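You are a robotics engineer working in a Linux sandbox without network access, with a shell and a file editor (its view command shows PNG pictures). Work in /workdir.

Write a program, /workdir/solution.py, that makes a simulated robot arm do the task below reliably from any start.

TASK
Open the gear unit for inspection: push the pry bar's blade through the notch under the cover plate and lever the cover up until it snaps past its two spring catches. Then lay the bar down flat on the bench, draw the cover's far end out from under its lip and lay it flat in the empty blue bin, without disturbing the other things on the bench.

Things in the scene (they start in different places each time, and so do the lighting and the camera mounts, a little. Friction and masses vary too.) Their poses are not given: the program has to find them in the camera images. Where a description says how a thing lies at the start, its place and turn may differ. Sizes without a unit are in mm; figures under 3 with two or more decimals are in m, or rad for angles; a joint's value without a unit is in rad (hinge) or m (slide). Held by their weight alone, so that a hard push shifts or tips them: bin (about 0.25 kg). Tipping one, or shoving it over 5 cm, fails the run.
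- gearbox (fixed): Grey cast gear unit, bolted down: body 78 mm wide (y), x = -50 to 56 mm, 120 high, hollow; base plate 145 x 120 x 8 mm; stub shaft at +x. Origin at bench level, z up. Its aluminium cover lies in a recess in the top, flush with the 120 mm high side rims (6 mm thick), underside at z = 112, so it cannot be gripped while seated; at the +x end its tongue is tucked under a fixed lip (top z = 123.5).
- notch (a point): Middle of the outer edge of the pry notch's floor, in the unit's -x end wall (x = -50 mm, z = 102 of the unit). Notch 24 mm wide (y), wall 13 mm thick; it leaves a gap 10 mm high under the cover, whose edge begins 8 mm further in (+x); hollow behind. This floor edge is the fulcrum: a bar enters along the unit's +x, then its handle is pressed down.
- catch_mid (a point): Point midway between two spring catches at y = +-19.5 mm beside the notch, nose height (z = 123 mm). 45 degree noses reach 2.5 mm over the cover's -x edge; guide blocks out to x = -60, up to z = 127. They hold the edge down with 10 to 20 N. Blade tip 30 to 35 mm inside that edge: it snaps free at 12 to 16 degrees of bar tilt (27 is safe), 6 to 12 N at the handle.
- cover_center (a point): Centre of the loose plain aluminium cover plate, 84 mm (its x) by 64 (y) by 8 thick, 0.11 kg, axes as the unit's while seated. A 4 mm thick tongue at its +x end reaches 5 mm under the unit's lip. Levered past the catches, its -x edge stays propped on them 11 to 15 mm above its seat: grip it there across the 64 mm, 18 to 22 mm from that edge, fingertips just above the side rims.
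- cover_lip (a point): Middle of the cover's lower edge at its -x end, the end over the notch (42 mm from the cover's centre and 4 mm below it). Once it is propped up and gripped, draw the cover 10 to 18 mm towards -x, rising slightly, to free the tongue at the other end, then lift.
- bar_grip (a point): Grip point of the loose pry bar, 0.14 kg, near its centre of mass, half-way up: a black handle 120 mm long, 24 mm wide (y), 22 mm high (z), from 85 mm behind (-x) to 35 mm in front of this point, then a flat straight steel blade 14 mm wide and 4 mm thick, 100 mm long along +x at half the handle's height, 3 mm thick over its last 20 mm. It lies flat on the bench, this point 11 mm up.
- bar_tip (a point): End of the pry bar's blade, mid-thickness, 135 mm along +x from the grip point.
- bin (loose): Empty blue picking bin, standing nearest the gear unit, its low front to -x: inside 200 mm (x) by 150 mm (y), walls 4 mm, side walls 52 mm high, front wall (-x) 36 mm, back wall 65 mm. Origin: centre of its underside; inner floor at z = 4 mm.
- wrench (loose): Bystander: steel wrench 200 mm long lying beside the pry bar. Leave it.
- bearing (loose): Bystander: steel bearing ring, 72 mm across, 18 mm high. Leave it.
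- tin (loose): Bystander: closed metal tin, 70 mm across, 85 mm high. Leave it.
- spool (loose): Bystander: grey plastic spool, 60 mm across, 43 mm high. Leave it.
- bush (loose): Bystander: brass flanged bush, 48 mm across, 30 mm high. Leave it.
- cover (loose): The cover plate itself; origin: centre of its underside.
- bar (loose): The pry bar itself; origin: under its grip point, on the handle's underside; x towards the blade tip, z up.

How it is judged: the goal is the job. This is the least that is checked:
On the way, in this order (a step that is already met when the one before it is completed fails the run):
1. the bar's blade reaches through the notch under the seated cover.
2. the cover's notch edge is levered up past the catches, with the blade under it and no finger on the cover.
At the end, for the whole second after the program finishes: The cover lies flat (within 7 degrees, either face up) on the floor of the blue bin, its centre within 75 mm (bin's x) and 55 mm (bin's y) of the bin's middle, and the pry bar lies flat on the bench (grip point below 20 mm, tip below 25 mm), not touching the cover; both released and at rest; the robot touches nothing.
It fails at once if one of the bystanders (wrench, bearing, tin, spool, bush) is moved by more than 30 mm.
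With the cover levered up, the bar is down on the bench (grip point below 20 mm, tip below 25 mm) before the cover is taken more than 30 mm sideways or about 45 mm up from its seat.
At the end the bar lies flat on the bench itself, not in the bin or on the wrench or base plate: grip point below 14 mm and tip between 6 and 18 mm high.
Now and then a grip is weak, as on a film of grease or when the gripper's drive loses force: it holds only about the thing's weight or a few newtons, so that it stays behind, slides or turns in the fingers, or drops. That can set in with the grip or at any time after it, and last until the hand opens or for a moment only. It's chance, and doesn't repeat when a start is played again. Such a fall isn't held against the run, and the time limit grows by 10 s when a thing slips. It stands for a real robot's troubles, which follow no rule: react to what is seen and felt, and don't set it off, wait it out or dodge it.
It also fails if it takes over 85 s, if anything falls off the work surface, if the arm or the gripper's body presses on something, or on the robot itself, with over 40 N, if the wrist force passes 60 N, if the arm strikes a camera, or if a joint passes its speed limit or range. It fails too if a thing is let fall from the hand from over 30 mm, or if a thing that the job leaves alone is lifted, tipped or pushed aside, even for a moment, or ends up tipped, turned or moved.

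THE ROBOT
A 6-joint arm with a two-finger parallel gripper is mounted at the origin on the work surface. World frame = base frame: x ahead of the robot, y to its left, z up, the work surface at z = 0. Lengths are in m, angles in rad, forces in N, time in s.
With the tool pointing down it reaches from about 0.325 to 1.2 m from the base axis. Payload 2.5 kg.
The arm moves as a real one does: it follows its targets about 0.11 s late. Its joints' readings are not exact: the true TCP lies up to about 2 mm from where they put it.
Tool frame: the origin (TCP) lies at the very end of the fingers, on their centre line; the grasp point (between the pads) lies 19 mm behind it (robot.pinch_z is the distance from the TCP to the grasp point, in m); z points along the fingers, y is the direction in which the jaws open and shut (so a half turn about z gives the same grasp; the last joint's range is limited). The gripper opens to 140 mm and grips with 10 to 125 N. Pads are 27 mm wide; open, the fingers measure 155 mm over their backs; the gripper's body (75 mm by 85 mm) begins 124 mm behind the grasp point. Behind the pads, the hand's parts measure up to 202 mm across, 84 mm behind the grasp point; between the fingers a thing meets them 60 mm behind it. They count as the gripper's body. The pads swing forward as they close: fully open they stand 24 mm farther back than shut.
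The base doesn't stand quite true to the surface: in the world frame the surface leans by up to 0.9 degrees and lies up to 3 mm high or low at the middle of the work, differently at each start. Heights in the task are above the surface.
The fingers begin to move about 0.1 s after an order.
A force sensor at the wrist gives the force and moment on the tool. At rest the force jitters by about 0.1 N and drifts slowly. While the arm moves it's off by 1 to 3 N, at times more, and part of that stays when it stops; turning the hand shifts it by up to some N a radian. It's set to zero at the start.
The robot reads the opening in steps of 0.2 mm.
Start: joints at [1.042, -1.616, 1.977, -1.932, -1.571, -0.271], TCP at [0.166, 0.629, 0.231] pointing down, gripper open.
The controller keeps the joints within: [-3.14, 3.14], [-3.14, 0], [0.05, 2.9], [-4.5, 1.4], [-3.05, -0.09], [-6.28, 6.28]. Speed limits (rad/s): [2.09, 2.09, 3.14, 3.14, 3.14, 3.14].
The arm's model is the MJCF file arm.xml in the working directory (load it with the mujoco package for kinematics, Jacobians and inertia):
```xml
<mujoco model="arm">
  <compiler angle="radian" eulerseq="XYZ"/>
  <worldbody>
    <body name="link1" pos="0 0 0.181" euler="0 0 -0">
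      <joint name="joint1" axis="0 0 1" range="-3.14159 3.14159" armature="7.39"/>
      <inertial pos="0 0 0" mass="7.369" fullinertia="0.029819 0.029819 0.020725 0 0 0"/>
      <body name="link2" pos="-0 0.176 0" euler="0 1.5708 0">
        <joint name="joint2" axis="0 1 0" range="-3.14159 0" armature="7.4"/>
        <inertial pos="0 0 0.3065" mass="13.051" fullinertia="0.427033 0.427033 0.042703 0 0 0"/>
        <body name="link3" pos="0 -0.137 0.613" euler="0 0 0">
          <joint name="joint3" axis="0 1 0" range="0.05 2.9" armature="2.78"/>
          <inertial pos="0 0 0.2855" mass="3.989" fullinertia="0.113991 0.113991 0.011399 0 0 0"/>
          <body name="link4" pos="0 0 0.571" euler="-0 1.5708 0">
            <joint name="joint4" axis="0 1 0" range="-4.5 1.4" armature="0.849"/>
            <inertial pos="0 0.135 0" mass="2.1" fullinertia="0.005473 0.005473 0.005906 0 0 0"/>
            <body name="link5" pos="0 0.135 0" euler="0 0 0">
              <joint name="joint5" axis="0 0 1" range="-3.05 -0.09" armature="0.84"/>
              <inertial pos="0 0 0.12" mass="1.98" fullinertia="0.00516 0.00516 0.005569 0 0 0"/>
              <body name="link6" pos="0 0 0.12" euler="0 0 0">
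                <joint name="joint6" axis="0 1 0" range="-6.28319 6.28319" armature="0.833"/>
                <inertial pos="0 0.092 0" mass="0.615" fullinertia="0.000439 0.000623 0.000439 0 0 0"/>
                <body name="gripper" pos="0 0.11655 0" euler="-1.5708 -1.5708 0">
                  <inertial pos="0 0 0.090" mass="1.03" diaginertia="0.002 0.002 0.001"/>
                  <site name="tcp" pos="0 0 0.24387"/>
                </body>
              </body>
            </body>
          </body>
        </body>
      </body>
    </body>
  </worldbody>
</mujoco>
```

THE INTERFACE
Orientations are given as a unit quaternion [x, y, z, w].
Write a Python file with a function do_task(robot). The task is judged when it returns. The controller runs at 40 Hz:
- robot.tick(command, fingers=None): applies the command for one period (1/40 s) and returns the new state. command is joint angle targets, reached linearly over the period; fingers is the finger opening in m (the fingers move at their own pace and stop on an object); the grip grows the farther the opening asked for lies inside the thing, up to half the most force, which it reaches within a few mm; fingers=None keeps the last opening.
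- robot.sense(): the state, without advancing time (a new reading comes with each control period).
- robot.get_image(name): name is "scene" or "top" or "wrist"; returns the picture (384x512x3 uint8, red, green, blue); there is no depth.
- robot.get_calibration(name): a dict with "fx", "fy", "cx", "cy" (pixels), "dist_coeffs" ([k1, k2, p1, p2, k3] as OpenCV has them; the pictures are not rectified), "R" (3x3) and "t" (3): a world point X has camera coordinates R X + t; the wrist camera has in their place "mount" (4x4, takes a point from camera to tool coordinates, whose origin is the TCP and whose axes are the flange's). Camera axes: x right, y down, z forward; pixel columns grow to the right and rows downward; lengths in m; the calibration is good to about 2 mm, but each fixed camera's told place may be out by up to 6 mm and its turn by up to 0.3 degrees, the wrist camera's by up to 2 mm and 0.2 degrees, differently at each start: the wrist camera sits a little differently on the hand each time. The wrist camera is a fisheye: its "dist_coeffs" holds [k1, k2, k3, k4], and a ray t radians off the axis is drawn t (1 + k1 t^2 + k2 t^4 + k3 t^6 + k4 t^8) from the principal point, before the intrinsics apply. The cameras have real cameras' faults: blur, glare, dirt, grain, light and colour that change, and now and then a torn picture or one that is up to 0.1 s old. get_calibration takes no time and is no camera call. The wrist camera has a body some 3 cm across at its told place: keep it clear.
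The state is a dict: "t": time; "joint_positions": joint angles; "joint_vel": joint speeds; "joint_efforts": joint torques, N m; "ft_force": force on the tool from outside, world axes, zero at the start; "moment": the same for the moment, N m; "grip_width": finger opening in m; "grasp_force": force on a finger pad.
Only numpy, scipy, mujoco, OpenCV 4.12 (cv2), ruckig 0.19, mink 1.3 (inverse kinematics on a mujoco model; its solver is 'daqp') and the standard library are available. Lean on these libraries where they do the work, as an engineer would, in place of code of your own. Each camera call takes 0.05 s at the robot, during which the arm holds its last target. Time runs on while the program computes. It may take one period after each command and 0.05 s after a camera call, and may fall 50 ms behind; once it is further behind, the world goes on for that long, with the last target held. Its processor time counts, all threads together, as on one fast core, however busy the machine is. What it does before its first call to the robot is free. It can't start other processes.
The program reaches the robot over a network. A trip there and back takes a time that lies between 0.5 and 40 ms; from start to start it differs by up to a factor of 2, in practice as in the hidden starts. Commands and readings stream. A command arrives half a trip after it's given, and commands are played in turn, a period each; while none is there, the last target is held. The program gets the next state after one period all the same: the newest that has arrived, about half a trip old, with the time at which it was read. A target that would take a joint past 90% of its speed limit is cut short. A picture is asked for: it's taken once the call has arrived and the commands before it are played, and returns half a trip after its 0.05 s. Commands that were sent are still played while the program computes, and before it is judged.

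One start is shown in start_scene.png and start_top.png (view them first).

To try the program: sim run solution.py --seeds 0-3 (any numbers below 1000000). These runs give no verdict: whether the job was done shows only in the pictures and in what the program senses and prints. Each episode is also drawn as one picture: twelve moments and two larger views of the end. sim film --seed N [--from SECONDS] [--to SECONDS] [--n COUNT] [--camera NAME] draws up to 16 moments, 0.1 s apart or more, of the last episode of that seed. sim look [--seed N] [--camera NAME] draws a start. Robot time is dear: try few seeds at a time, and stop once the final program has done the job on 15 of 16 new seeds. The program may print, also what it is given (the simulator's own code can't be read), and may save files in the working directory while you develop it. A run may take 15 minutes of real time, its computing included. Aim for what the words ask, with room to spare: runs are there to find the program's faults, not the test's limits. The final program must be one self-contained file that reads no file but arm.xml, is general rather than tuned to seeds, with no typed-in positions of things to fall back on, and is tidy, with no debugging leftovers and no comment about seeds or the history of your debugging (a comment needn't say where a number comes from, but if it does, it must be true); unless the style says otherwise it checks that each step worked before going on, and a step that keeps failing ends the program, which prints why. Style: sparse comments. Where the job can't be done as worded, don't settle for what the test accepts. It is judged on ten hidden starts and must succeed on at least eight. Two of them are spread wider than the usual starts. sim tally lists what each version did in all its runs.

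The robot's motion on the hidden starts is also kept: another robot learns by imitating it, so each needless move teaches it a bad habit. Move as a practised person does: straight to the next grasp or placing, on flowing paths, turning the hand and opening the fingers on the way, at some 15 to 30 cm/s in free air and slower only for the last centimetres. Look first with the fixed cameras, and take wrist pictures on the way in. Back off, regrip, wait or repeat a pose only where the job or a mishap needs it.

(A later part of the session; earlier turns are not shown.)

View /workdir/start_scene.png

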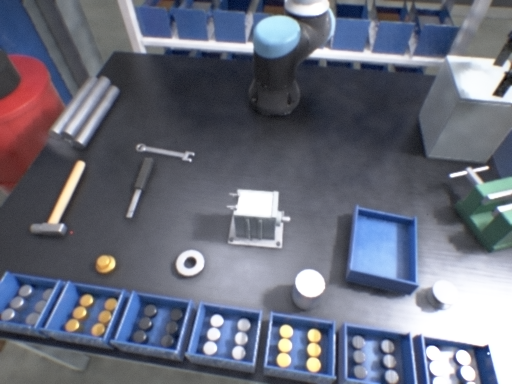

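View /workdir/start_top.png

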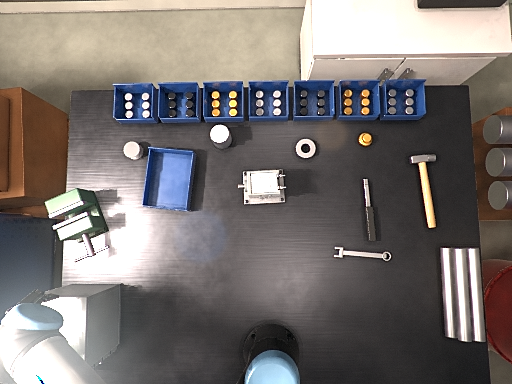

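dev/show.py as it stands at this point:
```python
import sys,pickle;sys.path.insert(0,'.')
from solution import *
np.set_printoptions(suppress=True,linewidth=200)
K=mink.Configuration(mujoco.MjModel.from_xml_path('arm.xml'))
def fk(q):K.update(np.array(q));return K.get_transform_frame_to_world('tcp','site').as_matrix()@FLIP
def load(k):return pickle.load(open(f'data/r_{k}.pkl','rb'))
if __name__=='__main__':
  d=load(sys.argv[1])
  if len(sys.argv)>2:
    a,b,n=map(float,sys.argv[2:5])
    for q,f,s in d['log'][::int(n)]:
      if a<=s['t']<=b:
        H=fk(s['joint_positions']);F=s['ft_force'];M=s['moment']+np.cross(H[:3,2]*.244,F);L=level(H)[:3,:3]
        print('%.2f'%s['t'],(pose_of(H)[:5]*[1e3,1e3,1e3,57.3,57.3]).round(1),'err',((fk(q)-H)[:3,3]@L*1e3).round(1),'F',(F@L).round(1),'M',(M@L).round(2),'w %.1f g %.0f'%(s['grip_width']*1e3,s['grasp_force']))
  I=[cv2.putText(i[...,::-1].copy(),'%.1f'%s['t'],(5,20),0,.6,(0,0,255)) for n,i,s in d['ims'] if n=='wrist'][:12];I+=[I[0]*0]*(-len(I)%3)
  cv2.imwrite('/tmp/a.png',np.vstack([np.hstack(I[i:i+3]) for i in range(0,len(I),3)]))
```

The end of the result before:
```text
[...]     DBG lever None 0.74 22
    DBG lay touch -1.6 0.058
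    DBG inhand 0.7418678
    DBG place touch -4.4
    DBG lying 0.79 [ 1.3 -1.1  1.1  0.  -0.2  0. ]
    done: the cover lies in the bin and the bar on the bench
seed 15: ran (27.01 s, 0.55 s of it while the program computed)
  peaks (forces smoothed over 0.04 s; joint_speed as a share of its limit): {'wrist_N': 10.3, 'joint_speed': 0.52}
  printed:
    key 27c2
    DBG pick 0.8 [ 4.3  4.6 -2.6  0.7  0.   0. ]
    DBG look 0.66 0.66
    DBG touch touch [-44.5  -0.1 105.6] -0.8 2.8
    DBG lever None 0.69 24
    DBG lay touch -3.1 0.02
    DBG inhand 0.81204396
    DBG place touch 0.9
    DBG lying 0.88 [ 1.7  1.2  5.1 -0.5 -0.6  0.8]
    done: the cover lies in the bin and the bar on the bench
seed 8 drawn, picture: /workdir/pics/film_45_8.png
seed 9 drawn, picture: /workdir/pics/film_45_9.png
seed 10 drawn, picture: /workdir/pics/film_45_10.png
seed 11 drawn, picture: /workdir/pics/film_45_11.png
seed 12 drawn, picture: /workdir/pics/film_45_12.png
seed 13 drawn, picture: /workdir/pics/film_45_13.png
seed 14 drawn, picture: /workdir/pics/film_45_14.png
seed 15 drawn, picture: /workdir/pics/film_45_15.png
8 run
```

```bash
cd /workdir; python dev/show.py 5aa7 18.3 21 2; python dev/show.py 00d8 19 22 2; sim film --seed 8 --from 18.8 --to 21 --n 12 --camera wrist; sim film --seed 12 --from 19.5 --to 21.7 --n 12 --camera wrist
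```

```text
18.32 [527.2 148.6 170.  102.3   0.2] err [ 0.1  0.2 -7. ] F [-0.4 -0.6  0.7] M [ 0.12 -0.12  0.02] w 75.0 g 0
18.37 [527.3 148.6 168.  102.3   0.2] err [ 0.2  0.4 -9.9] F [ 0.  -0.6  1.6] M [0.13 0.   0.01] w 75.0 g 0
18.42 [527.3 148.6 164.7 102.3   0.1] err [  0.3   0.4 -11.6] F [-0.6 -0.7  1.4] M [ 0.14 -0.17 -0.01] w 75.0 g 0
18.47 [527.2 148.7 160.4 102.4   0.1] err [  0.3   0.4 -12.3] F [-0.8 -0.   0.5] M [-0.01 -0.2   0.03] w 75.0 g 0
18.52 [527.  148.8 155.6 102.4   0.1] err [  0.2   0.3 -12.5] F [-0.4 -0.1  0.5] M [ 0.02 -0.09  0.  ] w 75.0 g 0
18.57 [526.9 148.8 150.6 102.4   0.1] err [  0.2   0.3 -12.6] F [-0.4 -1.6  0.4] M [ 0.4  -0.1   0.01] w 75.0 g 0
18.62 [526.8 148.9 145.7 102.4   0.1] err [  0.2   0.2 -12.6] F [-0.3 -1.6  0.7] M [ 0.39 -0.07  0.01] w 75.0 g 0
18.67 [526.6 149.  140.7 102.4   0.1] err [  0.2   0.2 -12.5] F [-0.2 -1.8 -0.8] M [ 0.44 -0.05  0.01] w 75.0 g 0
18.72 [526.6 149.  135.7 102.4   0.1] err [  0.2   0.2 -12.1] F [-0.6 -0.9 -0. ] M [ 0.23 -0.16 -0.  ] w 75.0 g 0
18.77 [526.5 149.1 130.8 102.4   0. ] err [  0.2   0.2 -10.4] F [-1.1 -1.1 -0.3] M [ 0.25 -0.27  0.01] w 75.0 g 0
18.82 [526.4 149.1 126.2 102.4   0. ] err [ 0.1  0.1 -7.5] F [-0.1 -1.5 -0.6] M [ 0.37 -0.05  0.01] w 75.0 g 0
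18.87 [526.2 149.2 122.6 102.5   0. ] err [ 0.  -0.1 -4.3] F [-0.2 -0.8 -0.5] M [ 0.21 -0.06  0.02] w 75.0 g 0
18.92 [526.1 149.2 120.2 102.5  -0. ] err [-0.  -0.2 -1.8] F [ 0.3 -0.6 -1.2] M [0.16 0.08 0.01] w 75.0 g 0
18.97 [526.  149.2 119.  102.5  -0. ] err [-0.  -0.2 -0.6] F [-0.  -0.9 -0.2] M [ 0.21 -0.01  0.01] w 75.0 g 0
19.02 [526.1 149.2 118.5 102.5  -0. ] err [-0.  -0.2 -0.2] F [-0.3 -0.6  0.1] M [ 0.15 -0.05 -0.01] w 75.0 g 0
19.07 [526.2 149.2 118.4 102.5  -0. ] err [-0.  -0.1 -0. ] F [-0.2 -0.6  0. ] M [ 0.14 -0.05  0.  ] w 75.0 g 0
19.12 [526.2 149.2 118.3 102.5  -0. ] err [-0. -0.  0.] F [-0.3 -0.7  0.1] M [ 0.18 -0.08  0.01] w 75.0 g 0
19.17 [526.2 149.2 118.3 102.5  -0. ] err [-0. -0.  0.] F [-0.2 -0.7 -0. ] M [ 0.15 -0.05  0.02] w 65.1 g 0
19.22 [526.7 149.3 118.7 102.5   0. ] err [ 0.1  0.4 -0.4] F [1.7 0.1 7.8] M [ 0.46 -0.18 -0.03] w 60.3 g 63
19.27 [526.7 149.3 118.8 102.5   0. ] err [ 0.   0.5 -0.4] F [ 1.1 -0.2  6.6] M [ 0.37 -0.14 -0.01] w 60.3 g 63
19.32 [526.7 149.3 118.8 102.5   0. ] err [-0.   0.4 -0. ] F [ 0.9 -0.2  6.4] M [ 0.35 -0.15 -0.01] w 60.3 g 63
19.37 [526.7 149.3 118.9 102.5   0.1] err [-0.1  0.4  0.7] F [ 0.8 -1.4  4.1] M [ 0.19 -0.14 -0.11] w 60.1 g 63
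19.42 [526.6 149.2 119.  102.5   0.4] err [-0.2  0.3  1.3] F [ 0.7 -1.2  1.8] M [ 0.15 -0.14 -0.05] w 60.1 g 63
19.47 [526.4 149.  119.3 102.5   0.8] err [-0.2  0.   1.8] F [ 0.1 -0.8 -0.5] M [0.19 0.02 0.  ] w 63.2 g 12
19.52 [526.3 148.9 119.9 102.5   1.4] err [-0.7 -0.1  1.8] F [ 0.1 -1.6 -0.8] M [ 0.37 -0.02 -0.01] w 63.4 g 9
19.57 [526.3 148.7 120.6 102.5   2.1] err [-2.1 -0.1  1.6] F [ 0.8 -0.9 -1.4] M [ 0.24 -0.06  0.  ] w 63.4 g 8
19.62 [526.4 148.3 121.3 102.5   2.5] err [-3.9 -0.1  1.6] F [ 2.8 -0.1 -0.3] M [ 0.02  0.33 -0.01] w 63.4 g 8
19.67 [526.6 147.2 121.9 102.5   2.9] err [-5.2 -0.1  1.6] F [ 1.9 -0.8  0.6] M [ 0.18 -0.   -0.02] w 63.4 g 8
19.72 [527.1 145.4 122.5 102.5   3. ] err [-5.8 -0.1  1.6] F [ 1.9 -0.5  0.8] M [0.14 0.04 0.01] w 63.4 g 8
19.77 [527.5 143.3 123.1 102.5   3.2] err [-5.8 -0.   1.5] F [ 0.6 -0.4 -0.1] M [ 0.11 -0.25 -0.01] w 63.4 g 7
19.82 [528.1 141.1 123.7 102.5   3.3] err [-4.6 -0.   1.5] F [ 0.4 -0.3  0. ] M [ 0.12 -0.22  0.  ] w 63.4 g 7
19.87 [528.5 139.  124.3 102.5   3.4] err [-2.7 -0.   2.3] F [ 0.4 -0.5 -0.1] M [ 0.14 -0.16 -0.01] w 63.4 g 6
19.92 [528.8 137.7 125.  102.5   3.4] err [-1.3 -0.1  4.6] F [ 0.3 -0.9 -0.1] M [ 0.22 -0.17 -0.  ] w 63.4 g 7
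19.97 [528.8 136.9 126.2 102.5   3.5] err [-0.6 -0.2  8.2] F [-0.2 -0.2 -1. ] M [ 0.13 -0.22  0.01] w 62.9 g 8
20.02 [528.3 136.5 128.3 102.5   3.5] err [-0.3 -0.8 12.3] F [-1.2 11.9  3.3] M [ 1.78 -0.03  0.02] w 54.9 g 9
20.07 [528.3 136.4 132.2 102.5   3.5] err [-0.2 -0.8 13. ] F [ 1.  -1.   0.3] M [ 0.19  0.12 -0.  ] w 52.1 g 0
20.12 [528.8 136.4 137.5 102.5   3.5] err [-0.1 -0.3  9.6] F [ 0.2 -1.1  1. ] M [ 0.27 -0.12 -0.01] w 52.1 g 0
20.17 [529.2 136.4 142.2 102.5   3.5] err [0.  0.1 4.9] F [ 0.1 -0.4  0.8] M [ 0.1  -0.13 -0.  ] w 52.1 g 0
20.22 [529.4 136.4 145.2 102.5   3.5] err [0.1 0.3 1.9] F [ 0.4 -1.1  0.9] M [ 0.27 -0.05 -0.  ] w 52.1 g 0
20.27 [529.4 136.4 146.5 102.5   3.5] err [0.1 0.3 0.6] F [-0.3 -1.1  0.7] M [ 0.27 -0.21  0.01] w 52.1 g 0
20.32 [529.3 136.4 147.  102.5   3.5] err [0.  0.2 0.1] F [-0.3 -0.7  0.4] M [ 0.18 -0.23 -0.01] w 61.9 g 0
19.01 [627.   42.9 175.5  75.8   0.3] err [ 0.   0.  -1.3] F [0.1 0.3 0.6] M [-0.05 -0.01  0.  ] w 75.0 g 0
19.06 [627.   42.9 175.4  75.8   0.3] err [ 0.1  0.1 -3.8] F [0.1 0.5 1. ] M [-0.12  0.    0.  ] w 75.0 g 0
19.11 [627.1  42.9 174.8  75.8   0.3] err [ 0.2  0.2 -7.4] F [-0.   0.7  1.7] M [-0.17 -0.03  0.01] w 75.0 g 0
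19.16 [627.2  43.  173.2  75.9   0.3] err [  0.3   0.3 -10.7] F [0.4 1.2 1.5] M [-0.29  0.09  0.01] w 75.0 g 0
19.21 [627.2  43.  170.3  75.9   0.3] err [  0.4   0.4 -12.8] F [1.5 1.1 1.3] M [-0.28  0.36 -0.01] w 75.0 g 0
19.26 [627.2  43.1 166.3  75.9   0.3] err [  0.4   0.4 -13.8] F [0.2 0.2 0.2] M [-0.06  0.04 -0.01] w 75.0 g 0
19.31 [627.1  43.3 161.7  75.9   0.2] err [  0.4   0.3 -14.2] F [0.4 0.3 0.6] M [-0.07  0.08 -0.  ] w 75.0 g 0
19.36 [627.1  43.5 156.8  75.9   0.2] err [  0.4   0.3 -14.3] F [0.4 0.1 1.3] M [-0.01  0.09  0.01] w 75.0 g 0
19.41 [627.   43.6 151.8  75.9   0.2] err [  0.4   0.2 -14.3] F [ 0.5 -0.3  0.9] M [0.08 0.09 0.  ] w 75.0 g 0
19.46 [627.   43.8 146.8  76.    0.1] err [  0.4   0.2 -14.3] F [0.5 0.3 0.8] M [-0.07  0.12  0.01] w 75.0 g 0
19.51 [627.   44.  141.8  76.    0.1] err [  0.4   0.2 -14. ] F [0.2 0.8 0.5] M [-0.19  0.03  0.02] w 75.0 g 0
19.56 [626.9  44.1 136.8  76.    0.1] err [  0.4   0.2 -12.7] F [-0.8  1.1  0.7] M [-0.3  -0.22  0.02] w 75.0 g 0
19.61 [626.9  44.3 131.9  76.    0.1] err [ 0.3  0.1 -9.9] F [ 0.5  0.3 -0.4] M [-0.08  0.12  0.  ] w 75.0 g 0
19.66 [626.8  44.4 127.7  76.1   0. ] err [ 0.2 -0.  -6.3] F [-0.2  0.6  0.5] M [-0.15 -0.06  0.  ] w 75.0 g 0
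19.71 [626.7  44.5 124.4  76.1   0. ] err [ 0.1 -0.2 -3.1] F [-0.6  0.6 -0.4] M [-0.17 -0.16  0.03] w 75.0 g 0
19.76 [626.6  44.6 122.5  76.1   0. ] err [ 0.1 -0.2 -1.2] F [-0.6  0.1 -0.4] M [-0.01 -0.16  0.01] w 75.0 g 0
19.81 [626.7  44.6 121.7  76.1   0. ] err [ 0.  -0.2 -0.4] F [-0.3  0.2 -0.2] M [-0.06 -0.09  0.01] w 75.0 g 0
19.86 [626.7  44.6 121.4  76.1   0. ] err [ 0.  -0.1 -0.1] F [-0.1  0.4  0.2] M [-0.1  -0.02  0.  ] w 75.0 g 0
19.91 [626.8  44.6 121.3  76.1   0. ] err [ 0.  -0.1  0. ] F [-0.   0.4  0.3] M [-0.1  -0.01  0.01] w 75.0 g 0
19.96 [626.8  44.6 121.3  76.1   0. ] err [ 0. -0.  0.] F [0.1 0.4 0.3] M [-0.12  0.02  0.  ] w 74.0 g 0
20.01 [626.8  44.6 121.3  76.1   0. ] err [ 0. -0.  0.] F [-2.2  5.2 -3.7] M [-0.55  0.15  0.06] w 63.2 g 9
20.06 [626.8  44.6 121.3  76.1   0. ] err [ 0.1 -0.   0. ] F [-0.7  0.5  0. ] M [-0.2   0.03 -0.01] w 59.9 g 65
20.11 [626.8  44.6 121.3  76.1   0. ] err [ 0.  -0.   0.1] F [-0.7  0.6  0.1] M [-0.24  0.06  0.  ] w 59.9 g 65
20.16 [626.8  44.6 121.3  76.1   0. ] err [-0.  -0.   0.5] F [-0.7  0.5 -0.1] M [-0.2   0.05  0.02] w 59.9 g 65
20.21 [626.8  44.6 121.3  76.1   0.1] err [-0.2 -0.   1.2] F [-0.1 -0.2 -1.7] M [-0.18 -0.05 -0.13] w 59.9 g 65
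20.26 [626.7  44.6 121.4  76.1   0.2] err [-0.2 -0.1  1.9] F [ 0.5 -1.7 -2.2] M [-0.07 -0.2  -0.09] w 59.9 g 65
20.31 [626.7  44.4 121.8  76.1   0.7] err [-0.2 -0.1  2.3] F [-0.4  0.4 -0.4] M [-0.21 -0.1  -0.01] w 63.2 g 13
20.36 [626.7  44.3 122.5  76.1   1.2] err [-0.6 -0.1  2.2] F [0.  1.5 0.1] M [-0.26 -0.03 -0.01] w 63.6 g 6
20.41 [626.6  44.2 123.3  76.1   1.9] err [-2.1 -0.1  1.9] F [0.5 1.3 0.2] M [-0.16 -0.02 -0.01] w 63.6 g 5
20.46 [626.6  43.9 124.   76.1   2.4] err [-4.1 -0.1  1.8] F [0.6 1.4 0.5] M [-0.19 -0.15  0.  ] w 63.6 g 5
20.51 [626.4  43.1 124.7  76.1   2.8] err [-5.7 -0.1  1.8] F [2.1 0.6 0.3] M [ 0.    0.17 -0.02] w 63.6 g 5
20.56 [626.   41.4 125.3  76.1   3. ] err [-6.4 -0.1  1.8] F [1.2 0.5 0.4] M [-0.07 -0.   -0.02] w 63.6 g 4
20.61 [625.5  39.5 125.9  76.1   3.1] err [-6.5 -0.   1.7] F [ 0.4  0.4 -0.1] M [-0.14 -0.17 -0.  ] w 63.6 g 3
20.66 [625.1  37.2 126.6  76.1   3.3] err [-5.3  0.1  1.7] F [ 0.9 -4.9 -0. ] M [-0.73  0.02  0.08] w 60.4 g 3
20.71 [624.6  35.1 127.3  76.1   3.4] err [-3.4  0.2  2. ] F [-0.4  0.7 -0.3] M [-0.22 -0.16  0.01] w 52.3 g 0
20.76 [624.1  33.5 127.8  76.1   3.4] err [-1.9  0.   2. ] F [-0.8  0.   0.1] M [-0.02 -0.28  0.02] w 52.1 g 0
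20.81 [623.8  32.5 128.5  76.1   3.5] err [-1.  -0.   1.4] F [-0.6  0.4 -0.2] M [-0.11 -0.25  0.01] w 52.1 g 0
20.86 [623.7  32.  129.2  76.1   3.5] err [-0.4  0.   0.7] F [-0.2  0.6  0.3] M [-0.18 -0.18  0.02] w 52.1 g 0
20.91 [623.7  31.7 129.6  76.1   3.5] err [-0.2  0.1  0.3] F [0.1 0.7 0.3] M [-0.18 -0.13  0.01] w 52.1 g 0
20.96 [623.7  31.6 129.8  76.1   3.5] err [-0.1  0.1  0.1] F [0.1 0.4 0.4] M [-0.12 -0.12  0.01] w 52.8 g 0
picture: /workdir/pics/part_0_8.png
picture: /workdir/pics/part_1_12.png
```

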